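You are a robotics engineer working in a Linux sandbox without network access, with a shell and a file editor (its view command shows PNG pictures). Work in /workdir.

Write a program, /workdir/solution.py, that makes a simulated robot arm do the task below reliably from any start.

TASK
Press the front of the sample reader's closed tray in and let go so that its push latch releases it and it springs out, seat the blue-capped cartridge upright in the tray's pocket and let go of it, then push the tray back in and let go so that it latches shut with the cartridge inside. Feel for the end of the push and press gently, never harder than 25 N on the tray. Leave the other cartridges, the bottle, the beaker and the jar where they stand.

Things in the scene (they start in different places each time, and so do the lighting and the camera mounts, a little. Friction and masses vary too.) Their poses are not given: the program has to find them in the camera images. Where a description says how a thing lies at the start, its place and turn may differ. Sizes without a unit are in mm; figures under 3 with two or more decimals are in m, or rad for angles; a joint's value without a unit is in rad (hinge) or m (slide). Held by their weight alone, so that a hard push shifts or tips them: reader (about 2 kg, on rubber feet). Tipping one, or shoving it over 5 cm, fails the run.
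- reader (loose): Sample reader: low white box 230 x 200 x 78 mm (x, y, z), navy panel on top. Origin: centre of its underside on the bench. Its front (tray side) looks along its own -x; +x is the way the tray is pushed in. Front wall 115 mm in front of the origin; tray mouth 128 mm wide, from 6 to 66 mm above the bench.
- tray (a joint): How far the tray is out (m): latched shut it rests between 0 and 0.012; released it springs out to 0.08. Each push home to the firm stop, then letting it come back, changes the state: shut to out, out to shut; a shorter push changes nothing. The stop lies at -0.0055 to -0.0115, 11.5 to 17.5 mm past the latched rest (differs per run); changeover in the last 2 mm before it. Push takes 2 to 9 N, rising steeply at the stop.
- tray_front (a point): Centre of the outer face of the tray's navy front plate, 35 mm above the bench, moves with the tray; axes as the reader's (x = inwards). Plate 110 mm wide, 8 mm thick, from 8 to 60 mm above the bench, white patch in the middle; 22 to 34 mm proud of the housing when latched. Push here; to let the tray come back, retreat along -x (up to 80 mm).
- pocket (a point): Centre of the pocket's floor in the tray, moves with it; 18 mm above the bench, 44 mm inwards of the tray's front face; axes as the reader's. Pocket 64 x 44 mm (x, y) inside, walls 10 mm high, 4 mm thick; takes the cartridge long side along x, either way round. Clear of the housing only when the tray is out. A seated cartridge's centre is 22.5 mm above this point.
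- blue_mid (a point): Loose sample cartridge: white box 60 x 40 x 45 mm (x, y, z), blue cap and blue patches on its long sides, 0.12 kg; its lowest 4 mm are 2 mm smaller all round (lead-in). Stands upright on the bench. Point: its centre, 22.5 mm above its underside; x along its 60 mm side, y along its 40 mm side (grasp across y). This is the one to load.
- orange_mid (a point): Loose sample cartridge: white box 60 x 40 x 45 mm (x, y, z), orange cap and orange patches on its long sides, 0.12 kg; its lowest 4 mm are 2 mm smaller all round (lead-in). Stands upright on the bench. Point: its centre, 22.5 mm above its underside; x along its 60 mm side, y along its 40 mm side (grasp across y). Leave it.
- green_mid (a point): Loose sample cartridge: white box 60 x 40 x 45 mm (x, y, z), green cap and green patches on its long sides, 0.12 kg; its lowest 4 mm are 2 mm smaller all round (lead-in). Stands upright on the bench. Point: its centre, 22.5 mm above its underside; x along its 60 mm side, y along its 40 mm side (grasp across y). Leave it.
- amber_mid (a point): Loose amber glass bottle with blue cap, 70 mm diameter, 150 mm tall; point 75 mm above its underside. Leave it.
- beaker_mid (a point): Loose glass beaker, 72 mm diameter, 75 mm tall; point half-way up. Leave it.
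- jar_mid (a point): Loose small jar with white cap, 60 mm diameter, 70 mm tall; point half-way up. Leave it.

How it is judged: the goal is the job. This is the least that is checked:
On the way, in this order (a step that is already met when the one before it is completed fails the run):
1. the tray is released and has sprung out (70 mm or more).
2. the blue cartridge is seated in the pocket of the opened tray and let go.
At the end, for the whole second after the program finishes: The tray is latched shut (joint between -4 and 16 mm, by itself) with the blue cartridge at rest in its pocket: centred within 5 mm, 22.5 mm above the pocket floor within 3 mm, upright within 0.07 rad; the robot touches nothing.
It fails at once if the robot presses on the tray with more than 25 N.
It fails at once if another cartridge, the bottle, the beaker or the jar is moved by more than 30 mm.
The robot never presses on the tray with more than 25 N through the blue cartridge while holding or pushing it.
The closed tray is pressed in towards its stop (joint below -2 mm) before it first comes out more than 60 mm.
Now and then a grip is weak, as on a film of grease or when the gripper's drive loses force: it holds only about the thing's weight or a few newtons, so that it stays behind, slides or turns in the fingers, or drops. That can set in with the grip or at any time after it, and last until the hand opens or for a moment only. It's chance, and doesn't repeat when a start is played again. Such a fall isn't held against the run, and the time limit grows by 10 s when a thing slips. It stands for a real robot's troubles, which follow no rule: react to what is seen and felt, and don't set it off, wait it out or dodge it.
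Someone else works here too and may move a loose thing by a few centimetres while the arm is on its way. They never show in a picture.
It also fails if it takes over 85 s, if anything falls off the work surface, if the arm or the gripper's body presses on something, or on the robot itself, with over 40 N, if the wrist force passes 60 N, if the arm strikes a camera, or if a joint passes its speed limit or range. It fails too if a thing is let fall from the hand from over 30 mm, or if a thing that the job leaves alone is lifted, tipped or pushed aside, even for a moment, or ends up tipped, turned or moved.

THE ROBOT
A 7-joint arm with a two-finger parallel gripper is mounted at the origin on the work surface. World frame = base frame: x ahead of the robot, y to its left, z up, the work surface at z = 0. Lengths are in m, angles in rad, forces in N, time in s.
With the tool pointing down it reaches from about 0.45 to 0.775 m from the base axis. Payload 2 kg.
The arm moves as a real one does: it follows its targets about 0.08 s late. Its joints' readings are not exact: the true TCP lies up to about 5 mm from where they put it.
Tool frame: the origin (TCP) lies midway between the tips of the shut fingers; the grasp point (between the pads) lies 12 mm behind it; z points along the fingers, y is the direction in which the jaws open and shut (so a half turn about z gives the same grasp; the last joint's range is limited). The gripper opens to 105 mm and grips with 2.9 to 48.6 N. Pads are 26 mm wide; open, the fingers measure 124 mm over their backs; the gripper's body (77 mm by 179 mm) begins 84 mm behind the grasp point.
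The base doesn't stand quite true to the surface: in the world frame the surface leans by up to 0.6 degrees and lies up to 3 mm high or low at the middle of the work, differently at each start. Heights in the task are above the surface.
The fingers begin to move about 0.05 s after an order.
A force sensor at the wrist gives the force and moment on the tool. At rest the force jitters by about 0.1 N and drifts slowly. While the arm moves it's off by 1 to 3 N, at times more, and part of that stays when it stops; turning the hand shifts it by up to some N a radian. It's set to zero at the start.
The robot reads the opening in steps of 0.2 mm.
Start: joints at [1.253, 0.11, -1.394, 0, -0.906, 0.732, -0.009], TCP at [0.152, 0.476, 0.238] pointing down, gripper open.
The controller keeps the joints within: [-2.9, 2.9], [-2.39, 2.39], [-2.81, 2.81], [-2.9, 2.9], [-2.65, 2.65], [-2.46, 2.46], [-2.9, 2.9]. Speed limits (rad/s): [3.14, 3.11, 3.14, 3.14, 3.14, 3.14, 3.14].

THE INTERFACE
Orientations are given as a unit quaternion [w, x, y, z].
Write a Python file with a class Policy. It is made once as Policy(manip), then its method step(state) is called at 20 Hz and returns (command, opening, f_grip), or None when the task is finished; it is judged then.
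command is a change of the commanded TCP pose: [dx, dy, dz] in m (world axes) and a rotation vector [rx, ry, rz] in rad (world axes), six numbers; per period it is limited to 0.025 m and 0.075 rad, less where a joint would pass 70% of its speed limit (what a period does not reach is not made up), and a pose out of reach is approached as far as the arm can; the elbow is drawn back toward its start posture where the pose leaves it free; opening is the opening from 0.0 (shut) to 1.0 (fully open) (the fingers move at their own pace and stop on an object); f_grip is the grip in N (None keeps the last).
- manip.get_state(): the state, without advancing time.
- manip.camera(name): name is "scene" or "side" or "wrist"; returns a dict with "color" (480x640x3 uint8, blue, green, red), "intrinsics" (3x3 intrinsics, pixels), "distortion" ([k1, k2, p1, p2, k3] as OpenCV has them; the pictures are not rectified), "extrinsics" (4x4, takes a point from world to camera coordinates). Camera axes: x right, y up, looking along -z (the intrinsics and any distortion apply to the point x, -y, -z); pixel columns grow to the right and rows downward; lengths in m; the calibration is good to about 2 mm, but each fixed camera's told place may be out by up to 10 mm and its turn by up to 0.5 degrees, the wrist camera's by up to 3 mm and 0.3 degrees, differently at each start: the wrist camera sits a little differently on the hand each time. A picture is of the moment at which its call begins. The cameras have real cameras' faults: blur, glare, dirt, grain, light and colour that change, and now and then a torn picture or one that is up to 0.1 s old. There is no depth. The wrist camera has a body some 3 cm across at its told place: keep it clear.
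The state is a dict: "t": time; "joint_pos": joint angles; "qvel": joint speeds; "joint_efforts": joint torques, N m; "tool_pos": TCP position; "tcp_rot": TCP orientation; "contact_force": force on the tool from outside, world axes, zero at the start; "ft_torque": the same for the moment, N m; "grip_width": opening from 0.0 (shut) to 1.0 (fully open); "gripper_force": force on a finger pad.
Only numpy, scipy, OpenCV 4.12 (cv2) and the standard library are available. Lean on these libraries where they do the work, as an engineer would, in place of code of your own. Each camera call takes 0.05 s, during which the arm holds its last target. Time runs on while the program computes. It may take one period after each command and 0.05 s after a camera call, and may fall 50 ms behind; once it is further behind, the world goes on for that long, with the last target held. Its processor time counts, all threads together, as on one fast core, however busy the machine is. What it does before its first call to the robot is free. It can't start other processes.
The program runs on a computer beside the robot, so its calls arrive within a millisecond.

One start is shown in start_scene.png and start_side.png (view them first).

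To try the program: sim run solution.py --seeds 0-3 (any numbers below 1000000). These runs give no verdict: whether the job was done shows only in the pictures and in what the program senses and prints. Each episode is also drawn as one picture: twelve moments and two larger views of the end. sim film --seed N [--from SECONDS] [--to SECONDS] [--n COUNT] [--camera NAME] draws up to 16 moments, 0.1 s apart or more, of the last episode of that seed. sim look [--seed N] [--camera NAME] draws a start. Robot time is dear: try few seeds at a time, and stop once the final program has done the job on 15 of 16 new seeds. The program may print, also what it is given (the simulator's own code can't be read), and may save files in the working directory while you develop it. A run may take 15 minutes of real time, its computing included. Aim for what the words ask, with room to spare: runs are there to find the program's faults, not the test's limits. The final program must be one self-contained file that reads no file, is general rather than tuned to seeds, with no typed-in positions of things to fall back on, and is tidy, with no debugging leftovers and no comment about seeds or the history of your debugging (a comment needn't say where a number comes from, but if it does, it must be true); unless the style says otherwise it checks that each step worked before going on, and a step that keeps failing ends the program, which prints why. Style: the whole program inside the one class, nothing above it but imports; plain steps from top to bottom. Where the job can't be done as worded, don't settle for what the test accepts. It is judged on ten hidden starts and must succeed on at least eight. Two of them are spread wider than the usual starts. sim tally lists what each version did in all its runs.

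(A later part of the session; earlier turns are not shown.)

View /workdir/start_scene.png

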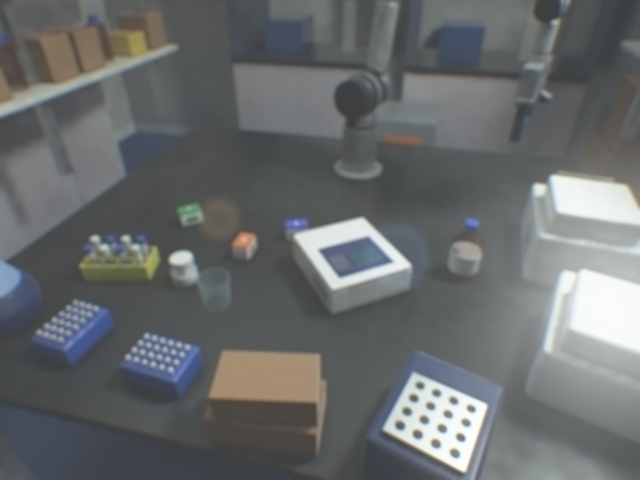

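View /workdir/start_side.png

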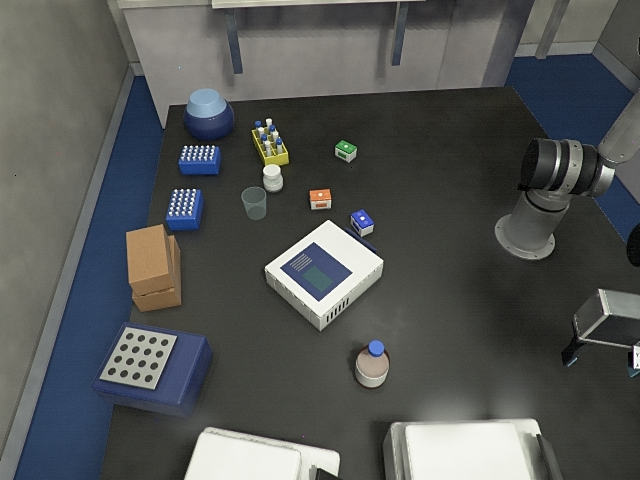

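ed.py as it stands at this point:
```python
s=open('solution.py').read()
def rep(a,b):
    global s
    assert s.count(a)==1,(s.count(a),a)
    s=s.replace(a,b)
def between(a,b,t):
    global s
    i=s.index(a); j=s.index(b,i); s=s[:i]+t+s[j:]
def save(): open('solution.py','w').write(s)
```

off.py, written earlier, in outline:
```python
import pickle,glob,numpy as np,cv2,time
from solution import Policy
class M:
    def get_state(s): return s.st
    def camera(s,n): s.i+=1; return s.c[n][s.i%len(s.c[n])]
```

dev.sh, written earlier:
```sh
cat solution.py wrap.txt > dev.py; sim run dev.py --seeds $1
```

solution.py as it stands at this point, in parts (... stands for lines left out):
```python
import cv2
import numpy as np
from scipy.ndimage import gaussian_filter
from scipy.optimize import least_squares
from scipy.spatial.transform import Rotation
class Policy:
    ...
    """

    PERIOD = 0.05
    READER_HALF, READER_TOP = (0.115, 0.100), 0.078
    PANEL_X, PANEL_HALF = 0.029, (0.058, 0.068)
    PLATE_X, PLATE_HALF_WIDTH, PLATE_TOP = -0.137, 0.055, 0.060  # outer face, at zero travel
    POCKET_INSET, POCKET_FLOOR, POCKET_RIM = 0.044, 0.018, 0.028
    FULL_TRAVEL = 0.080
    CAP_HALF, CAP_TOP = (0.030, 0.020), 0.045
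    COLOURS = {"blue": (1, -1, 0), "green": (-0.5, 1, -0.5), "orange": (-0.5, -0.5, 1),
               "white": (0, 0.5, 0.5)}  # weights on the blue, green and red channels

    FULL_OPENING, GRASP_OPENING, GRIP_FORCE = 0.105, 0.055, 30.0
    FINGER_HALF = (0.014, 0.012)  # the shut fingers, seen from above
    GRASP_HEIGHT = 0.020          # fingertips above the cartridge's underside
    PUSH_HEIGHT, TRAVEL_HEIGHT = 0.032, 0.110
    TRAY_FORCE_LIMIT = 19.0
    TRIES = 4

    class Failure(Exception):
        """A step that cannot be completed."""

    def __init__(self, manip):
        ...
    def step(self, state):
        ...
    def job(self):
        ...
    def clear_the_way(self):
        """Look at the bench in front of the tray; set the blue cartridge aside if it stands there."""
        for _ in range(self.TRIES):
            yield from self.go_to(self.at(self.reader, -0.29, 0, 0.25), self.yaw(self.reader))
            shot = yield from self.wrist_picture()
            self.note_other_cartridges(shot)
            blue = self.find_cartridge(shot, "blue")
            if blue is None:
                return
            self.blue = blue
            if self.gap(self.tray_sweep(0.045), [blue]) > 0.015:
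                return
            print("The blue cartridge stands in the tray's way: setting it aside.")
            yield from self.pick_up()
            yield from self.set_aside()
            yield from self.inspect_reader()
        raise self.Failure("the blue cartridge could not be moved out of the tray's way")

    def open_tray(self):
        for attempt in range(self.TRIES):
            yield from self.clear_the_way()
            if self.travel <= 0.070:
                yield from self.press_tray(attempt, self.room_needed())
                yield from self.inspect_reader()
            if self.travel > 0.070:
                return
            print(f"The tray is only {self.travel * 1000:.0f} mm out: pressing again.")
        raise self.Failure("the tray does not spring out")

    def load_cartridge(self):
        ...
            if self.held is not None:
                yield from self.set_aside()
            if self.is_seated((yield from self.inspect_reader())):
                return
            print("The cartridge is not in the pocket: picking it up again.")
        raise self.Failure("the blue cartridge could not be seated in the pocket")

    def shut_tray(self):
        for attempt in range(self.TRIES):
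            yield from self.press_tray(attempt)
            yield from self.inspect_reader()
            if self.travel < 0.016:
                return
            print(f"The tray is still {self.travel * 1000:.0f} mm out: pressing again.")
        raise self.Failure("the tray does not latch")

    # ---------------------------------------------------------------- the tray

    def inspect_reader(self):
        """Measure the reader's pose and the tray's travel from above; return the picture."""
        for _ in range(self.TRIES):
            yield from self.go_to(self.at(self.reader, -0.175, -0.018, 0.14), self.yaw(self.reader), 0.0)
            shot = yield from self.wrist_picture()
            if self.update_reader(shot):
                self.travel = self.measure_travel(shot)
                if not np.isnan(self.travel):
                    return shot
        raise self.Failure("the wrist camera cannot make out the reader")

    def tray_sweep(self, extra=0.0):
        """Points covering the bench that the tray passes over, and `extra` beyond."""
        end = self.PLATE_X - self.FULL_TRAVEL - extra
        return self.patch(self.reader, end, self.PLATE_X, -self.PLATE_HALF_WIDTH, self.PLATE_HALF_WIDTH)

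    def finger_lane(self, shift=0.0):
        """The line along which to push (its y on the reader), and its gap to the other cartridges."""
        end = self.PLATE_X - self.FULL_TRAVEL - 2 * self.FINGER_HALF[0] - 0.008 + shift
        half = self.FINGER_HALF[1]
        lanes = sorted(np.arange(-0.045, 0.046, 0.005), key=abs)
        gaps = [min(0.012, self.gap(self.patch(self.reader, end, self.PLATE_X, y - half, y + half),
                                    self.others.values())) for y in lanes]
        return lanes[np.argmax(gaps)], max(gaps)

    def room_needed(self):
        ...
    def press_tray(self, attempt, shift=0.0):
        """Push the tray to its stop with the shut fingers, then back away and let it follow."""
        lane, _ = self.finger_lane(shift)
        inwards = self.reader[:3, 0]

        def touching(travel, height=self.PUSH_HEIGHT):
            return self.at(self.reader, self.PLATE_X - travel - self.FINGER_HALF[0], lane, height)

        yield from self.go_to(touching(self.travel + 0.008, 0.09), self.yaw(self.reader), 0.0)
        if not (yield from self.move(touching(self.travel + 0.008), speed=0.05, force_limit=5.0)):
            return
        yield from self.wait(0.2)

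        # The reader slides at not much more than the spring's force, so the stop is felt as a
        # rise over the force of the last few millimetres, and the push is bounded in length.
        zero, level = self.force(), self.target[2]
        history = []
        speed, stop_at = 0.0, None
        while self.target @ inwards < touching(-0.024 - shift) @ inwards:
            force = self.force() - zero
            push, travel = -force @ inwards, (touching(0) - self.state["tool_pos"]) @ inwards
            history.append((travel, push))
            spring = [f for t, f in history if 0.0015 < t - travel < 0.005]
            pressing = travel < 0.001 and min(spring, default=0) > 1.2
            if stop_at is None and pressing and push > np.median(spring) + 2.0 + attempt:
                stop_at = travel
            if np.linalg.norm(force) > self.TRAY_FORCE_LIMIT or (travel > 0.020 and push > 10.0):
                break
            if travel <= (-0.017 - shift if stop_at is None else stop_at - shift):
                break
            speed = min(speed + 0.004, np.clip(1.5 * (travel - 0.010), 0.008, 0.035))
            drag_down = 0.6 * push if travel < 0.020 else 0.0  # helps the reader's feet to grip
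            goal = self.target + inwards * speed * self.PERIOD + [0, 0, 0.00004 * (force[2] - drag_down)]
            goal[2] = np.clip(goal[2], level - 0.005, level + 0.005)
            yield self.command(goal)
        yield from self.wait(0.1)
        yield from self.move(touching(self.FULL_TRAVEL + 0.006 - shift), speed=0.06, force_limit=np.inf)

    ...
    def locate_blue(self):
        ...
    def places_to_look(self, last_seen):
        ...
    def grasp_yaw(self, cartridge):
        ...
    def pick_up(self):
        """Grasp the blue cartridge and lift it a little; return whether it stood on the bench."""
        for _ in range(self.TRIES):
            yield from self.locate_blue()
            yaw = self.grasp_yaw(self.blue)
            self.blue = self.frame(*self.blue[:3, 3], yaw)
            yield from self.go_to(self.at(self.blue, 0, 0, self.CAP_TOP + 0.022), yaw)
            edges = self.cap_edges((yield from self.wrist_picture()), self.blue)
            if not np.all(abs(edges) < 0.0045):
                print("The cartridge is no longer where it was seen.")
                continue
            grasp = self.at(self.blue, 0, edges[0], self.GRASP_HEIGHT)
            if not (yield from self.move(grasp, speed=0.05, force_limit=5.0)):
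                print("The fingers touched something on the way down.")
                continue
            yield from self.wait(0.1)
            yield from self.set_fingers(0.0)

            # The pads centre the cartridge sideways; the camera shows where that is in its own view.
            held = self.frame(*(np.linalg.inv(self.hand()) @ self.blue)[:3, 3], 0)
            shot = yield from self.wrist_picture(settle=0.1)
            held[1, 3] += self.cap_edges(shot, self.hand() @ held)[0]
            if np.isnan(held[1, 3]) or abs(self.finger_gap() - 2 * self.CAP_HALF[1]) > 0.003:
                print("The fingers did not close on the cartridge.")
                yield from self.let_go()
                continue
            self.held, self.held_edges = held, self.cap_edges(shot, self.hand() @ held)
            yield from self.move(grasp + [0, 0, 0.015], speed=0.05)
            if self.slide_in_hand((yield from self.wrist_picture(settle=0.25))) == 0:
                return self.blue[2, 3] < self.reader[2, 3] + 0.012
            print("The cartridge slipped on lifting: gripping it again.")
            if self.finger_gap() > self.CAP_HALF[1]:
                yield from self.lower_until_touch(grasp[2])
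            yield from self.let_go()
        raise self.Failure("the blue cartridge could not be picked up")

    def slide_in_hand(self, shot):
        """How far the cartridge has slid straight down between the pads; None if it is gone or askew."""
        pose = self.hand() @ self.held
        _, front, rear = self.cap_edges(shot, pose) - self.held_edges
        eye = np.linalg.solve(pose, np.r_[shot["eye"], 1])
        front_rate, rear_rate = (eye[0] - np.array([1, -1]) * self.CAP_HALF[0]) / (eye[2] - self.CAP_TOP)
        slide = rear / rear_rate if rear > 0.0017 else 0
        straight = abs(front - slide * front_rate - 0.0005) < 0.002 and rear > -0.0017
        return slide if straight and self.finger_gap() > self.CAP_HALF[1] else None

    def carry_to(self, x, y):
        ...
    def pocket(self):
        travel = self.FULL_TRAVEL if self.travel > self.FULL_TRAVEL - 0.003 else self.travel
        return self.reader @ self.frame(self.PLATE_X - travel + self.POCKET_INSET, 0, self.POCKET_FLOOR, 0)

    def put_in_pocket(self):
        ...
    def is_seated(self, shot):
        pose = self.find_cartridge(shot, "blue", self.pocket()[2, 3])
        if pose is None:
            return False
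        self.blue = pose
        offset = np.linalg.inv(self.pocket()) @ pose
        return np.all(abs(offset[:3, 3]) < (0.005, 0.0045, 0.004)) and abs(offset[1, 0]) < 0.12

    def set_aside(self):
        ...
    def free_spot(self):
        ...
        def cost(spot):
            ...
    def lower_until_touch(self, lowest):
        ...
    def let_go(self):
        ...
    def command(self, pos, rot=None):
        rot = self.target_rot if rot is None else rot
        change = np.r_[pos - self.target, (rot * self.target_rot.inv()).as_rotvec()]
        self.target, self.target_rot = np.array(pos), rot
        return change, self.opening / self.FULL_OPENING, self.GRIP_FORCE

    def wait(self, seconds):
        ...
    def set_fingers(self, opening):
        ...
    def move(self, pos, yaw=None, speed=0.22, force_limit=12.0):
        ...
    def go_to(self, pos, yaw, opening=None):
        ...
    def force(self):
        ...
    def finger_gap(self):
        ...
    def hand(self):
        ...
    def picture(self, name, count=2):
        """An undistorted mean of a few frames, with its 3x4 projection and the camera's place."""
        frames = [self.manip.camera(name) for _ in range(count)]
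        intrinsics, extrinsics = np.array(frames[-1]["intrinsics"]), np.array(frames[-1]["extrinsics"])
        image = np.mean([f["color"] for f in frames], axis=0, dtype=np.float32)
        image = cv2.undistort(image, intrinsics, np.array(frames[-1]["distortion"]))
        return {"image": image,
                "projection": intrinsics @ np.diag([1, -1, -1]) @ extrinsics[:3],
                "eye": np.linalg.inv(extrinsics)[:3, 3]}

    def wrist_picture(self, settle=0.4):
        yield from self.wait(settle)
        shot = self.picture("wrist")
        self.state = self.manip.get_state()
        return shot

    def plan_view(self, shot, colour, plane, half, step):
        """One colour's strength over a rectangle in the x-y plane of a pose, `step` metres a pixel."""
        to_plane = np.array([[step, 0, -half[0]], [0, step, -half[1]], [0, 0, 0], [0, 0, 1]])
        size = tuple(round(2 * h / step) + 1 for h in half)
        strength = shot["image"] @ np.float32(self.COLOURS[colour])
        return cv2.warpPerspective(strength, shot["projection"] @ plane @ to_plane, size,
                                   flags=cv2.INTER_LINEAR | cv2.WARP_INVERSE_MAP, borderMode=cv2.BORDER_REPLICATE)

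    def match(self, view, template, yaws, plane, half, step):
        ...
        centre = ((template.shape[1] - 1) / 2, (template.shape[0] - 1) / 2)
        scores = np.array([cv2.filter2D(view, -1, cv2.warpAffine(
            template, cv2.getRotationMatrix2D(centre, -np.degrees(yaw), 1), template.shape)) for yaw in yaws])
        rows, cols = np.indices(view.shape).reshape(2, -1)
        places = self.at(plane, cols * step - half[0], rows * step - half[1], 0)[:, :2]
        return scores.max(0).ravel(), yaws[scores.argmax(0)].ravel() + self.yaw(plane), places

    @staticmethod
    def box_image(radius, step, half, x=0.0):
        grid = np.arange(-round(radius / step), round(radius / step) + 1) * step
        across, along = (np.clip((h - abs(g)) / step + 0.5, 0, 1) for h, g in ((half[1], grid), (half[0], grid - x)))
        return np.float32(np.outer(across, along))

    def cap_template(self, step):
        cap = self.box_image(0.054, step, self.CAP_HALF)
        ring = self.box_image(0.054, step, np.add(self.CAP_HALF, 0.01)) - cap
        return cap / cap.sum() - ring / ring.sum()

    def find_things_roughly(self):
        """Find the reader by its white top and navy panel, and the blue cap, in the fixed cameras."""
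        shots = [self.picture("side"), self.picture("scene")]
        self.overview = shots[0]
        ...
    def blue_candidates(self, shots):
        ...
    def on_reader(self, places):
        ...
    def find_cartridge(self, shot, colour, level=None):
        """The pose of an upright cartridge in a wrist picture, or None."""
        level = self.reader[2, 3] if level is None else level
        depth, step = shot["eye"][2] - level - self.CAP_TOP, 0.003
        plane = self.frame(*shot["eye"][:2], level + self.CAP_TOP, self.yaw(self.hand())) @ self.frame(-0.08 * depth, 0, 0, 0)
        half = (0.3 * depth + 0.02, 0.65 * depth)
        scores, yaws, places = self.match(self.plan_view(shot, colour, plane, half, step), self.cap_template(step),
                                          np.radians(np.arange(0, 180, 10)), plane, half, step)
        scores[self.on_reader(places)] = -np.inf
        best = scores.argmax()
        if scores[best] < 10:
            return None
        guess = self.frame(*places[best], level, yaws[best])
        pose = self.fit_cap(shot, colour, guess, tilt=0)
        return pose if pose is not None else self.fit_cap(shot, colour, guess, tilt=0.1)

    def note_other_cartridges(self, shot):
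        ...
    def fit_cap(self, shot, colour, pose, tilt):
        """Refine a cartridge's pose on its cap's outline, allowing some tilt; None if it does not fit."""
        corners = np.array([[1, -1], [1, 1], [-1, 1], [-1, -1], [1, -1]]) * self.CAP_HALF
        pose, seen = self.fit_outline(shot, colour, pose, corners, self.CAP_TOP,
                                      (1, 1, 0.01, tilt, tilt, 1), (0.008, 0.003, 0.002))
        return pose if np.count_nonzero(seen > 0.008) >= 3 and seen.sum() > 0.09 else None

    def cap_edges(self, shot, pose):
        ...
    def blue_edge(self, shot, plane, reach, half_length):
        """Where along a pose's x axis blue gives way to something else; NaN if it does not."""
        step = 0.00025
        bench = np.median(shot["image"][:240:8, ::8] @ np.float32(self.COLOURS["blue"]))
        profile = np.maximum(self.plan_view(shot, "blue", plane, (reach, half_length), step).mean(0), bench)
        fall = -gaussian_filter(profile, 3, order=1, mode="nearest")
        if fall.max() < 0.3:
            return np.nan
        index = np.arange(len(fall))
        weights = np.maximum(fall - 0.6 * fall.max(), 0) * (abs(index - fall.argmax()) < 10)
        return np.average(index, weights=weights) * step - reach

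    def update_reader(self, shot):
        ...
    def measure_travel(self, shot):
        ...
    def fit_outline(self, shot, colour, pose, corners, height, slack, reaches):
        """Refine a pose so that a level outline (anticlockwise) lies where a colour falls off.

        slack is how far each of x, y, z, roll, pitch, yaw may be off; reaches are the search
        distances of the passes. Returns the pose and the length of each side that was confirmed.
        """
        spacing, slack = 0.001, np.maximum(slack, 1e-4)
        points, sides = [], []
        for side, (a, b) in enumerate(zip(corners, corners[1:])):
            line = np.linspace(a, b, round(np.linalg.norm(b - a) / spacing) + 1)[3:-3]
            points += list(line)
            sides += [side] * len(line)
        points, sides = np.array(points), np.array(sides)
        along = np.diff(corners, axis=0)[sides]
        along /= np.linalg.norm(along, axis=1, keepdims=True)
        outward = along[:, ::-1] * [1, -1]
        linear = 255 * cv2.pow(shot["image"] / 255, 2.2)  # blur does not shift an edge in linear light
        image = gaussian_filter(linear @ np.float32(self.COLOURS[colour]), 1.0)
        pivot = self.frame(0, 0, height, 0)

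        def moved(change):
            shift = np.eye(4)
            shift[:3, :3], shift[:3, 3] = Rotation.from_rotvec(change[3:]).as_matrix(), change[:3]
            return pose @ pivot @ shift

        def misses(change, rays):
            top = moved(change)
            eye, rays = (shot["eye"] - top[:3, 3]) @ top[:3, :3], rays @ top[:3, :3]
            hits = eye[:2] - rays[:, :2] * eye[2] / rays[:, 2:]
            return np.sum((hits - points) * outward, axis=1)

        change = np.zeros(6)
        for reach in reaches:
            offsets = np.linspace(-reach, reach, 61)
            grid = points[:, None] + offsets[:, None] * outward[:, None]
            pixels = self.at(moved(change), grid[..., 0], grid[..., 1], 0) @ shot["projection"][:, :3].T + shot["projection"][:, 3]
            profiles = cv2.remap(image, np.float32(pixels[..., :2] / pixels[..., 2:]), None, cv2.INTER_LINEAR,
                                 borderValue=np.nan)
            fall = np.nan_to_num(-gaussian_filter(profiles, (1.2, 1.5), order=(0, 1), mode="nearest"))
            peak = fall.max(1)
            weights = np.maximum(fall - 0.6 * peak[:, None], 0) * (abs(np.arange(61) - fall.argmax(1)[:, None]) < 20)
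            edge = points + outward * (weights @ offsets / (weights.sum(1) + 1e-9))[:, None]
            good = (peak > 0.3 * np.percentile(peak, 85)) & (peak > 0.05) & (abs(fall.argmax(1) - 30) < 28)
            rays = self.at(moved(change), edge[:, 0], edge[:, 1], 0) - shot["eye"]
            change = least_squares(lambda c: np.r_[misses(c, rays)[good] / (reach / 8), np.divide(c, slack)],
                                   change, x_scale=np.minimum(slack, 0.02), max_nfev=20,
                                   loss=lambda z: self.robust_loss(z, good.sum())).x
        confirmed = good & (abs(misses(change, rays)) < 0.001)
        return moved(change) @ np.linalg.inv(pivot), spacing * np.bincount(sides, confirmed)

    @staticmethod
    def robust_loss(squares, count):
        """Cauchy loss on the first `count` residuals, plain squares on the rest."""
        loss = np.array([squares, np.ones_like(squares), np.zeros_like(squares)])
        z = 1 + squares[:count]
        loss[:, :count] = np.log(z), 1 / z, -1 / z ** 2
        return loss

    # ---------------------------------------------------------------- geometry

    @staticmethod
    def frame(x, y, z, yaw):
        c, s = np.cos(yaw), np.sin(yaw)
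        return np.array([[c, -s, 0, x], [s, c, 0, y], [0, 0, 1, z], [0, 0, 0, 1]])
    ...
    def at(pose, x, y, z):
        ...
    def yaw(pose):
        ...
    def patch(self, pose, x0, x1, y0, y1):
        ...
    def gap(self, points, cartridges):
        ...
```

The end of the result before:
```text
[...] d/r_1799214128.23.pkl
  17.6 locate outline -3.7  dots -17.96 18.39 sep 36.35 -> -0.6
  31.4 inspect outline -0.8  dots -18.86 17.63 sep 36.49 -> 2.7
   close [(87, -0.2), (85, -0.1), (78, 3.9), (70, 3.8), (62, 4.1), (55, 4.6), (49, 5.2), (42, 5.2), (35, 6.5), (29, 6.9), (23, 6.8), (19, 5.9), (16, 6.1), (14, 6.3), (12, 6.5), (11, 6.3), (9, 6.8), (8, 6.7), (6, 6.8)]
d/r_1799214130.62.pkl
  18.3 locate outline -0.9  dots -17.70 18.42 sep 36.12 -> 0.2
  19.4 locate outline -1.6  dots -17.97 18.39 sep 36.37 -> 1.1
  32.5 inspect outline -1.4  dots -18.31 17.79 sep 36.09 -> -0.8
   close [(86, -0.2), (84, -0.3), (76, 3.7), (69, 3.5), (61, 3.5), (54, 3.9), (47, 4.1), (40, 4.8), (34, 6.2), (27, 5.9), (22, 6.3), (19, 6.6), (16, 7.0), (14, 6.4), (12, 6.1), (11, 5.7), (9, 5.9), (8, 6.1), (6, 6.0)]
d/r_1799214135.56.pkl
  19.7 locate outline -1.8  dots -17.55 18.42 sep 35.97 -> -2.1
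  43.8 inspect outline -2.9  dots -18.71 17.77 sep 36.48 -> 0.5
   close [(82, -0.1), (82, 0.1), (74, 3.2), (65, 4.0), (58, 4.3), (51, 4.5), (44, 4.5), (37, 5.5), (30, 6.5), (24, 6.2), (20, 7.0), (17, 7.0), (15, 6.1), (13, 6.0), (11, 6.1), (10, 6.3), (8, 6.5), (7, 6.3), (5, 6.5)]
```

```bash
cd /workdir; python3 - <<'E'
from ed import *
between('    COLOURS =','    FULL_OPENING','''    COLOURS = {"blue": (1, -1, 0), "green": (0, 1, -1), "orange": (0, -1, 1),
               "white": (0, 0.5, 0.5)}  # weights on the blue, green and red channels

''')
rep("    FULL_TRAVEL = 0.080\n","    FULL_TRAVEL, LATCHED_TRAVEL = 0.080, 0.012\n    OUT_ABOVE, SHUT_BELOW = 0.068, 0.018  # on the travel as the camera reads it\n")
rep("self.travel <= 0.070","self.travel <= self.OUT_ABOVE")
rep("self.travel > 0.070","self.travel > self.OUT_ABOVE")
between('    def shut_tray','    # ------','''    def shut_tray(self):
        for attempt in range(self.TRIES):
            yield from self.press_tray(attempt)
            shot = yield from self.inspect_reader()
            if self.travel < self.SHUT_BELOW:
                return
            print(f"The tray is still {self.travel * 1000:.0f} mm out: pressing again.")
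            if self.travel > self.OUT_ABOVE and not self.is_seated(shot):
                yield from self.load_cartridge()
        raise self.Failure("the tray does not latch")

''')
rep("2 * self.FINGER_HALF[0] - 0.008 + shift","2 * self.FINGER_HALF[0] - self.STAND_OFF + shift")
rep("    TRAY_FORCE_LIMIT","    STAND_OFF = 0.009             # between fingers and tray before a push\n    TRAY_FORCE_LIMIT")
rep('''        yield from self.go_to(touching(self.travel + 0.008, 0.09), self.yaw(self.reader), 0.0)
        if not (yield from self.move(touching(self.travel + 0.008), speed=0.05, force_limit=5.0)):
''','''        start = np.clip(self.travel + 0.008, self.LATCHED_TRAVEL, self.FULL_TRAVEL) + self.STAND_OFF
        yield from self.go_to(touching(start, 0.075), self.yaw(self.reader), 0.0)
        if not (yield from self.move(touching(start), speed=0.035, force_limit=4.0)):
''')
rep('''            if np.linalg.norm(force) > self.TRAY_FORCE_LIMIT or (travel > 0.020 and push > 10.0):
''','''            jammed = travel > 0.015 and push > np.interp(travel, (0.025, 0.045), (10.0, 7.5)) + attempt
            if jammed or np.linalg.norm(force) > self.TRAY_FORCE_LIMIT:
''')
rep('''        travel = self.FULL_TRAVEL if self.travel > self.FULL_TRAVEL - 0.003 else self.travel
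        return self.reader @ self.frame(self.PLATE_X - travel + self.POCKET_INSET''','''        """The pose of the pocket's floor when the tray is out."""
        return self.reader @ self.frame(self.PLATE_X - self.FULL_TRAVEL + self.POCKET_INSET''')
between('''            edges = self.cap_edges((yield''','''            if not (yield from self.move(grasp, speed''','''            if not self.confirm_blue((yield from self.wrist_picture())):
                print("The cartridge is no longer where it was seen.")
                continue
            grasp = self.at(self.blue, 0, 0, self.GRASP_HEIGHT)
''')
rep('''    def slide_in_hand''','''    def confirm_blue(self, shot):
        """From just above the cartridge, check that it is still in place and correct its pose."""
        edges = self.cap_edges(shot, self.blue)
        too_high = edges[1:].mean() / self.parallax(shot, self.blue).mean()
        if 0.004 < abs(too_high) < 0.018:  # an overexposed cap looks larger, and so nearer, than it is
            self.blue = self.blue @ self.frame(0, 0, -too_high, 0)
            edges = self.cap_edges(shot, self.blue)
        if not np.all(abs(edges) < 0.004):
            return False
        self.blue = self.blue @ self.frame(0, edges[0], 0, 0)
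        return True

    def parallax(self, shot, pose):
        """How far forward the cap's front and rear edges seem to move for each metre it is lowered."""
        eye = np.linalg.solve(pose, np.r_[shot["eye"], 1])
        return (eye[0] - np.array([1, -1]) * self.CAP_HALF[0]) / (eye[2] - self.CAP_TOP)

    def slide_in_hand''')
rep('''        eye = np.linalg.solve(pose, np.r_[shot["eye"], 1])
        front_rate, rear_rate = (eye[0] - np.array([1, -1]) * self.CAP_HALF[0]) / (eye[2] - self.CAP_TOP)
''','''        front_rate, rear_rate = self.parallax(shot, pose)
''')
rep("rear > 0.0017 else","rear > 0.002 else")
rep('''        return np.all(abs(offset[:3, 3]) < (0.005, 0.0045, 0.004)) and abs(offset[1, 0]) < 0.12
''','''        cap = self.plan_view(shot, shot["image"][..., 0], pose @ self.frame(0, 0, self.CAP_TOP, 0), self.CAP_HALF, 0.002)
        overexposed = np.percentile(cap, 60) > 245
        return (np.all(abs(offset[:2, 3]) < 0.0045) and abs(offset[1, 0]) < 0.12
                and offset[2, 3] < (0.014 if overexposed else 0.004))
''')
rep('''    def plan_view(self, shot, colour, plane, half, step):
        """One colour's strength over a rectangle in the x-y plane of a pose, `step` metres a pixel."""
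''','''    def strength(self, image, colour):
        """How strongly each pixel shows a colour, never less than the bench does."""
        strength = image @ np.float32(self.COLOURS[colour])
        return strength if colour == "white" else np.maximum(strength, np.median(strength[::8, ::8]))

    def plan_view(self, shot, layer, plane, half, step):
        """A layer of a picture over a rectangle in the x-y plane of a pose, `step` metres a pixel."""
''')
rep('''        strength = shot["image"] @ np.float32(self.COLOURS[colour])
        return cv2.warpPerspective(strength,''','''        return cv2.warpPerspective(layer,''')
rep('''        return {"image": image,
''','''        return {**{colour: self.strength(image, colour) for colour in self.COLOURS}, "image": image,
''')
rep('''"""An undistorted mean of a few frames, with its 3x4 projection and the camera's place."""''','''"""An undistorted mean of a few frames, its colour layers, its 3x4 projection and the camera's place."""''')
rep('''        bench = np.median(shot["image"][:240:8, ::8] @ np.float32(self.COLOURS["blue"]))
        profile = np.maximum(self.plan_view(shot, "blue", plane, (reach, half_length), step).mean(0), bench)
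''','''        profile = self.plan_view(shot, "blue", plane, (reach, half_length), step).mean(0)
''')
rep('linear @ np.float32(self.COLOURS[colour])','self.strength(linear, colour)')
rep('''self.plan_view(shot, shot["image"][..., 0], pose''','''self.plan_view(shot, "blue channel", pose''')
rep('''for colour in self.COLOURS}, "image": image,
''','''for colour in self.COLOURS},
                "image": image, "blue channel": image[..., 0].copy(),
''')
rep("cv2.warpPerspective(layer,","cv2.warpPerspective(shot[layer],")
rep('''        pose, seen = self.fit_outline(shot, colour, pose, corners, self.CAP_TOP,
                                      (1, 1, 0.01, tilt, tilt, 1), (0.008, 0.003, 0.002))
        return pose if np.count_nonzero(seen > 0.008) >= 3 and seen.sum() > 0.09 else None
''','''        fitted, seen = self.fit_outline(shot, colour, pose, corners, self.CAP_TOP,
                                        (1, 1, 0.01 if colour == "blue" else 0, tilt, tilt, 1), (0.008, 0.003, 0.002))
        plausible = -0.025 < fitted[2, 3] - pose[2, 3] < 0.040
        return fitted if plausible and np.count_nonzero(seen > 0.008) >= 3 and seen.sum() > 0.09 else None
''')
save()
E
cat > z.py <<'E'
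from off import *
for f in sorted(glob.glob('d/r_*')):
    L,S=pickle.load(open(f,'rb')); m=M();m.i=0;m.st=S[0][2];P=Policy(m); print(f)
    m.c={'side':[S[0][3],S[1][3]],'scene':[S[2][3],S[3][3]]};P.find_things_roughly(); print('  cand',[c[:2,3]*1e3 for c in P.candidates])
    W=[x for x in S if x[1]=='wrist']
    for a,b in zip(W[::2],W[1::2]):
        P.reader=b[4]['reader']; z=b[2]['tool_pos'][2]
        m.c={'wrist':[a[3],b[3]]};P.state=b[2];sh=P.picture('wrist')
        if z>.17: print('  %.1f'%b[2]['t'],[(c,(q[:3,3]*1e3)) for c in('blue','green','orange') for q in [P.find_cartridge(sh,c)] if q is not None])
        if .06<z<.1 and a[4]['held'] is None:
            P.blue=q=a[4]['blue']; e=P.cap_edges(sh,q); print('  close',e*1e3,'%.1f'%(e[1:].mean()/P.parallax(sh,q).mean()*1e3),P.confirm_blue(sh),P.cap_edges(sh,P.blue)*1e3)
E
python3 z.py | sed 's/array//g'
```

```text
d/r_1799213870.46.pkl
  cand [([ 442., -312.]), ([463., 342.]), ([310., 417.])]
  5.9 [('green', ([ 621.6, -207. ,    0.6]))]
  19.1 [('blue', ([ 443.6, -311.5,    4.3])), ('orange', ([ 522.6, -395.9,    0.4]))]
  close [-0.   0.2 -0.6] -0.4 True [ 0.   0.2 -0.6]
d/r_1799213872.13.pkl
  cand [([ 643., -114.]), ([472., 348.]), ([304., 417.])]
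  6.2 [('blue', ([ 633. , -127.4,    2.5])), ('green', ([ 496.4, -173.1,    0.4]))]
  19.1 [('blue', ([ 648.7, -132.7,    1.3])), ('green', ([ 494.1, -168.2,    0.5]))]
  close [ 0.7  0.8 -0.3] 0.7 True [ 0.   0.8 -0.3]
d/r_1799213951.55.pkl
  cand [([ 475., -327.]), ([463., 390.]), ([310., 465.])]
  6.9 [('blue', ([ 464.5, -340.8,    3.7])), ('green', ([ 589.2, -255.1,    2.1])), ('orange', ([ 443.5, -202.7,    2.1]))]
  19.9 [('blue', ([ 464.3, -337.7,    2.4])), ('green', ([ 589.7, -251.5,    2.1])), ('orange', ([ 443.3, -199. ,    2.1]))]
  close [0.5 0.7 0. ] 0.9 True [0.  0.7 0. ]
d/r_1799213962.17.pkl
  cand [([553., -96.]), ([355., 411.]), ([490., 333.])]
  6.2 [('blue', ([551.3, -96. ,   5. ])), ('green', ([551.3, -95.8,   2.6])), ('orange', ([ 614.4, -251.9,    3.2]))]
  7.3 [('blue', ([550.9, -96.4,   4.7])), ('green', ([551. , -96.1,   2.5])), ('orange', ([ 611.2, -250.9,    3. ]))]
  close [0.3 0.6 0.6] 1.6 True [0.  0.6 0.6]
  20.2 [('blue', ([456.5,   5.2,   3.2])), ('orange', ([ 614. , -251.2,    3.1]))]
  32.2 [('blue', ([455.6,   5.7,   3.2])), ('green', ([455.4,   5.9,   2.3]))]
  close [0.3 0.7 0.8] 2.0 True [0.  0.7 0.8]
d/r_1799213963.03.pkl
  cand [([ 538., -216.]), ([373., 429.]), ([511., 369.])]
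  6.2 [('blue', ([ 544.8, -219. ,    3.4])), ('green', ([ 420.5, -185.5,    3.7]))]
  7.5 [('blue', ([ 544.4, -219.6,    4.9])), ('green', ([ 420.8, -186.1,    3.8]))]
  close [ 0.1  0.3 -0.9] -0.7 True [-0.   0.3 -0.9]
  20.4 [('blue', ([432. , -69.7,   4.7])), ('green', ([ 420.5, -185.4,    3.7]))]
  32.5 [('blue', ([432.2, -69.9,   5.2])), ('green', ([ 420.9, -186. ,    3.7]))]
  close [ 0.1  0.3 -0.6] -0.4 True [ 0.   0.3 -0.6]
d/r_1799213978.07.pkl
  cand [([ 550., -453.]), ([ 634., -471.]), ([394., 390.])]
  7.1 [('green', ([ 464.3, -181.5,    5. ])), ('orange', ([ 625.7, -251.3,    5.3]))]
  20.6 [('blue', ([ 552.9, -429.1,    3.3])), ('green', ([ 553. , -429.5,    4.9]))]
  close [ 0.8  0.6 -1.2] -0.8 True [-0.   0.6 -1.2]
  35.0 [('blue', ([464.3, -56.7,   2.4])), ('green', ([ 463. , -180.7,    5.3]))]
  close [ 0.8  0.4 -0.7] -0.4 True [ 0.   0.4 -0.7]
  51.0 [('blue', ([464.2, -57. ,   2.3])), ('green', ([ 463. , -180.7,    5.3]))]
  close [ 0.7  0.3 -0.9] -0.7 True [-0.   0.3 -0.9]
  64.2 [('blue', ([464.6, -57. ,   2.6])), ('green', ([ 462.9, -180.7,    5.3]))]
  close [ 0.8  0.4 -0.7] -0.4 True [ 0.   0.4 -0.7]
d/r_1799214120.14.pkl
  cand [([ 613., -102.]), ([508., 306.]), ([328., 375.])]
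  5.6 [('blue', ([ 614.1, -104.5,   18.4])), ('green', ([ 618.8, -107.5,    8.4])), ('orange', ([ 479.8, -211.3,    9.3]))]
  17.4 [('blue', ([ 618.2, -108.1,   19.3])), ('green', ([ 618.3, -108.2,    8.1]))]
  close [0.6 3.8 5.2] 11.7 True [ 0.   1.3 -0.7]
  20.7 [('blue', ([ 618.4, -108. ,   19.1])), ('green', ([ 618.4, -108.2,    8.2]))]
  close [0.6 3.6 4.8] 11.1 True [ 0.   1.3 -0.8]
  24.0 [('blue', ([ 618. , -108.2,   22.7])), ('green', ([ 618.4, -108.2,    8.1]))]
  close [0.8 3.7 4.9] 11.2 True [-0.   1.3 -0.8]
  27.2 [('blue', ([ 618.1, -108.3,   22.4])), ('green', ([ 618.4, -108.3,    8.2]))]
  close [0.6 4.7 7. ] 15.3 True [-0.   1.5 -0.6]
d/r_1799214128.23.pkl
  cand [([ 562., -273.]), ([292., 441.]), ([463., 372.])]
  5.3 []
  17.6 [('blue', ([ 563. , -284.1,   -1.6])), ('green', ([ 533.4, -346.7,    8.1])), ('orange', ([ 482.8, -241.4,    2.1]))]
  close [ 0.5  0.1 -1.1] -1.2 True [-0.   0.1 -1.1]
d/r_1799214130.62.pkl
  cand [([ 463., -279.]), ([508., 369.]), ([364., 432.])]
  5.5 [('orange', ([ 449.5, -183. ,    6.8]))]
  18.3 [('blue', ([ 489.9, -284.9,    5.9])), ('orange', ([ 452.4, -184.4,    6.7]))]
  close [ 0.7  0.2 -0.7] -0.7 True [-0.   0.2 -0.7]
d/r_1799214135.56.pkl
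  cand [([ 550., -453.]), ([ 634., -471.]), ([394., 390.])]
  7.1 [('green', ([ 464.3, -181.5,    5. ])), ('orange', ([ 625.8, -251.2,    5.3]))]
  19.7 [('blue', ([ 552.9, -429.1,    3.3])), ('green', ([ 553. , -429.5,    4.9]))]
  close [ 0.8  0.6 -1.2] -0.8 True [ 0.   0.6 -1.2]
```

```bash
cd /workdir; python3 - <<'E'
from ed import *
between('    COLOURS =','\n    FULL_OPENING','')
between('    def strength','    def plan_view','''    @staticmethod
    def layers(image):
        """How strongly each pixel shows each colour; for the caps' colours, never less than the bench."""
        blue, green, red = cv2.split(image)
        caps = {"blue": blue - green, "green": green - np.maximum(blue, red), "orange": red - np.maximum(blue, green)}
        caps = {colour: np.maximum(layer, np.median(layer[::8, ::8])) for colour, layer in caps.items()}
        return {**caps, "white": (green + red) / 2, "blue channel": blue}

''')
rep('''{**{colour: self.strength(image, colour) for colour in self.COLOURS},
                "image": image, "blue channel": image[..., 0].copy(),
''','''{**self.layers(image), "image": image,
''')
rep("self.strength(linear, colour)","self.layers(linear)[colour]")
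rep('''        return pose if pose is not None else self.fit_cap(shot, colour, guess, tilt=0.1)''','''        if pose is None and colour == "blue":
            pose = self.fit_cap(shot, colour, guess, tilt=0.1)
        return pose''')
rep('''            yield from self.go_to(self.at(self.reader, -0.29, 0, 0.25), self.yaw(self.reader))
            shot = yield from self.wrist_picture()
            self.note_other_cartridges(shot)
            blue = self.find_cartridge(shot, "blue")
''','''            blue = self.find_cartridge((yield from self.survey_bench()), "blue")
''')
rep('''"""Look at the bench in front of the tray; set the blue cartridge aside if it stands there."""''','''"""Set the blue cartridge aside if it stands in front of the tray."""''')
rep('''    def tray_sweep''','''    def survey_bench(self):
        """Note the other cartridges that stand in front of the tray; return the picture."""
        yield from self.go_to(self.at(self.reader, -0.29, 0, 0.25), self.yaw(self.reader))
        shot = yield from self.wrist_picture()
        self.note_other_cartridges(shot)
        return shot

    def tray_sweep''')
rep('''            yield from self.press_tray(attempt)
''','''            yield from self.survey_bench()
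            yield from self.press_tray(attempt)
''')
save()
E
sh dev.sh 0,4,16,20,38,42
```

```text
seed 0: ran (85.43 s, 0.82 s of it while the program computed)
  peaks (forces smoothed over 0.04 s; joint_speed as a share of its limit): {'wrist_N': 12.91, 'joint_speed': 0.24}
  printed:
    4.1 reader [663.3 106.4   8.4] y29.2 t0.0 travel 3.7
    15.2 press lane -0 min travel -14.1 push [5.8 6.3 6.4 6.4 7.6 9.  9.5 9.5 7.9] fz 6.5 others {}
    16.9 reader [663.5 106.5   8.3] y29.1 t0.0 travel 78.5
    18.2 blue [ 618.2 -108.1   19.1] y0.0 t0.0
    22.8 hold 0 [ -0.1   7.7 -20.4] y0.0 t0.0 ref [0.  1.7 0.5] d [-0.1  0.1  0.3] F 29.9
    24.9 hold 0 [ -0.1   7.7 -20.4] y0.0 t0.0 ref [0.  1.7 0.5] d [-0.5  0.2  0.1] F 29.9
    27.9 touch above lowest 15.7 maxF [2.3 0.4 9. ]
    The cartridge did not go down into the pocket.
    29.8 hold 0 [ -0.1   7.7 -20.4] y0.0 t0.0 ref [0.  1.7 0.5] d [-0.5  0.1  0.2] F 29.9
    32.8 touch above lowest 15.6 maxF [2.1 0.5 8.6]
    The cartridge did not go down into the pocket.
    34.6 hold 0 [ -0.1   7.7 -20.4] y0.0 t0.0 ref [0.  1.7 0.5] d [-0.5  0.1  0. ] F 29.9
    37.6 touch above lowest 15.5 maxF [1.6 0.6 8.8]
    The cartridge did not go down into the pocket.
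    39.5 hold 0 [ -0.1   7.7 -20.4] y0.0 t0.0 ref [0.  1.7 0.5] d [-0.5  0.2  0.1] F 29.9
    42.5 touch above lowest 15.6 maxF [1.8 0.5 8.7]
    The cartridge did not go down into the pocket.
    44.4 hold 0 [ -0.1   7.7 -20.4] y0.0 t0.0 ref [0.  1.7 0.5] d [-0.5  0.1  0.3] F 29.9
    47.5 touch above lowest 15.6 maxF [2.  0.5 9. ]
    The cartridge did not go down into the pocket.
    52.5 touch above lowest 11.4 maxF [ 1.9  2.1 13.4]
    55.4 reader [663.5 106.3   8.4] y29.1 t0.0 travel 78.5
    55.4 seated False [-14.4 144.6 -11.1] y0.5 t0.0
    The cartridge is not in the pocket: picking it up again.
    56.9 blue [425.  144.5  20.1] y29.3 t0.0
    61.3 hold 0 [ -0.2  -2.  -20.5] y0.0 t0.0 ref [-0.   1.7  0.1] d [-0.1  0.   0.3] F 30.0
    63.3 hold 0 [ -0.2  -2.  -20.5] y0.0 t0.0 ref [-0.   1.7  0.1] d [ 0.1 -0.   0.9] F 30.0
    67.3 touch above lowest 5.6 maxF [1.6 0.5 9.7]
    69.4 reader [663.4 106.4   8.4] y29.2 t0.0 travel 78.3
    69.4 seated True [2.2 1.3 5.3] y0.1 t0.0
    82.3 press lane -0 min travel -14.2 push [ 6.8  6.8  6.6  7.3  9.6 10.4 10.5 10.4  6.6] fz 7.6 others {}
    84.0 reader [663.4 106.5   8.6] y29.1 t0.0 travel 3.7
    Done at 84.0 s: the tray is latched with the blue cartridge in it.
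    d/r_1799214343.35.pkl
seed 4: ran (46.63 s, 0.83 s of it while the program computed)
  peaks (forces smoothed over 0.04 s; joint_speed as a share of its limit): {'wrist_N': 11.88, 'joint_speed': 0.35}
  printed:
    4.4 reader [708.7  84.6   3.5] y31.1 t0.0 travel 8.2
    15.1 press lane -0 min travel -8.9 push [6.  6.5 6.5 6.4 8.2 9.2 9.6 9.6 7.6] fz 6.9 others {'green': [621.0, -191.0]}
    16.8 reader [708.7  84.8   3.4] y31.1 t0.0 travel 79.5
    18.7 blue [ 509.7 -213.8    5. ] y57.2 t0.0
    23.0 hold 0 [ -0.5  -1.3 -20.4] y0.0 t0.0 ref [ 0.   1.3 -0.2] d [0.  0.2 0.2] F 30.0
    25.3 hold 0 [ -0.5  -1.3 -20.4] y0.0 t0.0 ref [ 0.   1.3 -0.2] d [-0.3 -0.7  0.4] F 30.0
    29.3 touch above lowest 6.1 maxF [1.6 0.6 8.2]
    31.4 reader [708.6  84.7   3.5] y31.1 t0.0 travel 79.4
    31.4 seated True [0.3 0.7 0.3] y0.3 t0.0
    43.5 press lane -0 min travel -9.0 push [5.5 6.5 6.6 6.4 6.6 6.5 8.4 9.5 9.4] fz 6.4 others {'green': [623.0, -193.0]}
    45.2 reader [708.6  84.8   3.4] y31.1 t0.0 travel 8.3
    Done at 45.2 s: the tray is latched with the blue cartridge in it.
    d/r_1799214314.74.pkl
seed 16: ran (49.77 s, 0.67 s of it while the program computed)
  peaks (forces smoothed over 0.04 s; joint_speed as a share of its limit): {'wrist_N': 12.91, 'joint_speed': 0.4}; upsets: ['blue was moved 20 mm at 3.1 s']
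  printed:
    4.5 reader [575.3 214.4   7. ] y38.6 t0.0 travel 8.5
    15.8 press lane -0 min travel -13.4 push [ 6.1  6.6  6.3  6.5  7.7  9.1 10.1 10.1 10.1] fz 7.7 others {}
    17.5 reader [575.4 214.5   7. ] y38.6 t0.0 travel 79.6
    19.9 blue [ 572.6 -123.2    7.4] y23.3 t0.0
    25.2 hold 0 [ -0.2  -0.8 -20.4] y0.0 t0.0 ref [-0.   0.2 -1.9] d [-0.1  0.2  0.3] F 30.0
    27.7 hold 0 [ -0.2  -0.8 -20.4] y0.0 t0.0 ref [-0.   0.2 -1.9] d [-0.3  0.8  0.9] F 30.0
    31.9 touch above lowest 4.4 maxF [ 1.   0.5 10.4]
    34.0 reader [575.5 214.3   7.1] y38.6 t0.0 travel 79.5
    34.0 seated True [-0.3  0.6  0.8] y0.0 t0.0
    46.7 press lane -0 min travel -13.5 push [ 7.   6.9  6.9  7.1  8.6 10.3 10.6 10.6  9.3] fz 7.1 others {}
    48.4 reader [575.4 214.3   7. ] y38.6 t0.0 travel 8.4
    Done at 48.4 s: the tray is latched with the blue cartridge in it.
    d/r_1799214317.60.pkl
seed 20: ran (63.9 s, 1.05 s of it while the program computed)
  peaks (forces smoothed over 0.04 s; joint_speed as a share of its limit): {'wrist_N': 13.41, 'joint_speed': 0.43}; upsets: ['blue was moved 26 mm at 3.3 s']
  printed:
    4.7 reader [631.3   0.4   5.5] y43.6 t0.0 travel 11.3
    The blue cartridge stands in the tray's way: setting it aside.
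    9.2 blue [ 546.5 -194.8    5.4] y-68.0 t0.0
    13.5 hold 0 [  0.   -1.5 -20.4] y0.0 t0.0 ref [0.  1.8 0.5] d [0.1 0.1 0.3] F 29.9
    19.9 touch above lowest 8.4 maxF [ 1.7  1.8 14.5]
    22.6 reader [631.3   0.3   5.5] y43.6 t0.0 travel 11.4
    33.2 press lane -0 min travel -8.9 push [ 7.1  7.1  7.   8.6  9.7 10.   9.9 10.   5. ] fz 5.6 others {'green': [447.0, -229.0]}
    34.9 reader [631.3   0.6   5.3] y43.6 t0.0 travel 79.1
    36.3 blue [408.7 -39.4   4.1] y43.7 t0.0
    40.6 hold 0 [ -0.4  -1.1 -20.4] y0.0 t0.0 ref [0.  1.3 1.4] d [-0.1  0.1 -0.2] F 29.9
    42.6 hold 0 [ -0.4  -1.1 -20.4] y0.0 t0.0 ref [0.  1.3 1.4] d [-0.3 -0.4 -0.8] F 29.3
    46.6 touch above lowest 4.8 maxF [0.7 0.6 3.6]
    48.7 reader [631.3   0.4   5.4] y43.6 t0.0 travel 79.4
    48.7 seated True [ 0.6  0.7 -0.2] y0.1 t0.0
    60.8 press lane -0 min travel -8.9 push [ 5.3  6.6  6.7  6.8  6.8  7.3  9.9 10.1 10. ] fz 5.8 others {'green': [447.0, -229.0]}
    62.5 reader [631.3   0.6   5.2] y43.6 t0.0 travel 11.4
    Done at 62.5 s: the tray is latched with the blue cartridge in it.
    d/r_1799214331.42.pkl
seed 38: ran (60.64 s, 0.89 s of it while the program computed)
  peaks (forces smoothed over 0.04 s; joint_speed as a share of its limit): {'wrist_N': 14.12, 'joint_speed': 0.24}; upsets: ['blue was moved 34 mm at 2.7 s']
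  printed:
    4.4 reader [656.5  87.4   4.5] y46.6 t0.0 travel 6.2
    The blue cartridge stands in the tray's way: setting it aside.
    7.0 blue [ 474.7 -140.6   10.7] y24.5 t0.0
    11.5 hold 0 [  0.   -1.8 -20.5] y0.0 t0.0 ref [ 0.   0.7 -0.4] d [-0.1  0.1  0. ] F 30.0
    16.5 touch above lowest 8.6 maxF [ 2.8  2.6 14.8]
    19.2 reader [656.5  87.6   4.5] y46.7 t0.0 travel 6.3
    29.7 press lane -0 min travel -11.2 push [6.8 6.4 7.1 6.9 6.9 8.1 8.4 9.1 8.9] fz 5.6 others {'green': [639.0, -259.0]}
    31.4 reader [656.7  88.2   4.3] y46.6 t0.0 travel 79.5
    32.8 blue [436.6  34.5   8.7] y46.7 t0.0
    37.2 hold 0 [  0.3  -1.9 -20.4] y0.0 t0.0 ref [-0.   0.9 -0.1] d [0.  0.3 0.2] F 30.0
    39.1 hold 0 [  0.3  -1.9 -20.4] y0.0 t0.0 ref [-0.   0.9 -0.1] d [ 0.1 -0.2  0.2] F 30.0
    43.1 touch above lowest 5.5 maxF [2.2 0.5 8.6]
    45.2 reader [656.8  87.8   4.4] y46.6 t0.0 travel 79.5
    45.2 seated True [0.5 0.6 0.1] y0.1 t0.0
    57.6 press lane -0 min travel -11.2 push [ 7.5  7.2  6.9  7.   8.9 10.7 10.5 10.5 10.6] fz 6.3 others {'green': [639.0, -259.0]}
    59.3 reader [656.9  88.2   4.3] y46.6 t0.0 travel 6.6
    Done at 59.3 s: the tray is latched with the blue cartridge in it.
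    d/r_1799214368.80.pkl
seed 42: ran (48.13 s, 0.72 s of it while the program computed)
  peaks (forces smoothed over 0.04 s; joint_speed as a share of its limit): {'wrist_N': 12.75, 'joint_speed': 0.3}
  printed:
    4.2 reader [692.4 189.8   7.1] y48.8 t0.0 travel 4.2
    14.9 press lane -0 min travel -11.6 push [6.6 6.3 6.7 6.9 6.7 8.2 9.5 9.9 9.8] fz 6.6 others {}
    16.6 reader [692.3 190.    6.9] y48.8 t0.0 travel 79.4
    19.1 blue [ 440.9 -256.     6.2] y73.8 t0.0
    23.5 hold 0 [ -0.5  -0.2 -20.5] y0.0 t0.0 ref [ 0.   0.3 -0. ] d [-0.   0.1  0.1] F 30.0
    26.5 hold 0 [ -0.5  -0.2 -20.5] y0.0 t0.0 ref [ 0.   0.3 -0. ] d [-0.1  0.4  0.4] F 30.0
    30.4 touch above lowest 6.5 maxF [1.1 0.9 7.7]
    32.5 reader [692.4 189.7   7.1] y48.7 t0.0 travel 79.2
    32.5 seated True [-0.4  0.1 -0.7] y0.4 t0.0
    45.1 press lane -0 min travel -11.8 push [ 7.3  7.3  7.1  7.   8.  10.  11.1 11.2 11.2] fz 6.3 others {'orange': [631.0, -225.0]}
    46.8 reader [692.4 189.9   6.9] y48.7 t0.0 travel 4.2
    Done at 46.8 s: the tray is latched with the blue cartridge in it.
    d/r_1799214360.65.pkl
seed 0 drawn, picture: /workdir/pics/film_21_0.png
seed 4 drawn, picture: /workdir/pics/film_21_4.png
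seed 16 drawn, picture: /workdir/pics/film_21_16.png
seed 20 drawn, picture: /workdir/pics/film_21_20.png
seed 38 drawn, picture: /workdir/pics/film_21_38.png
seed 42 drawn, picture: /workdir/pics/film_21_42.png
6 run
```

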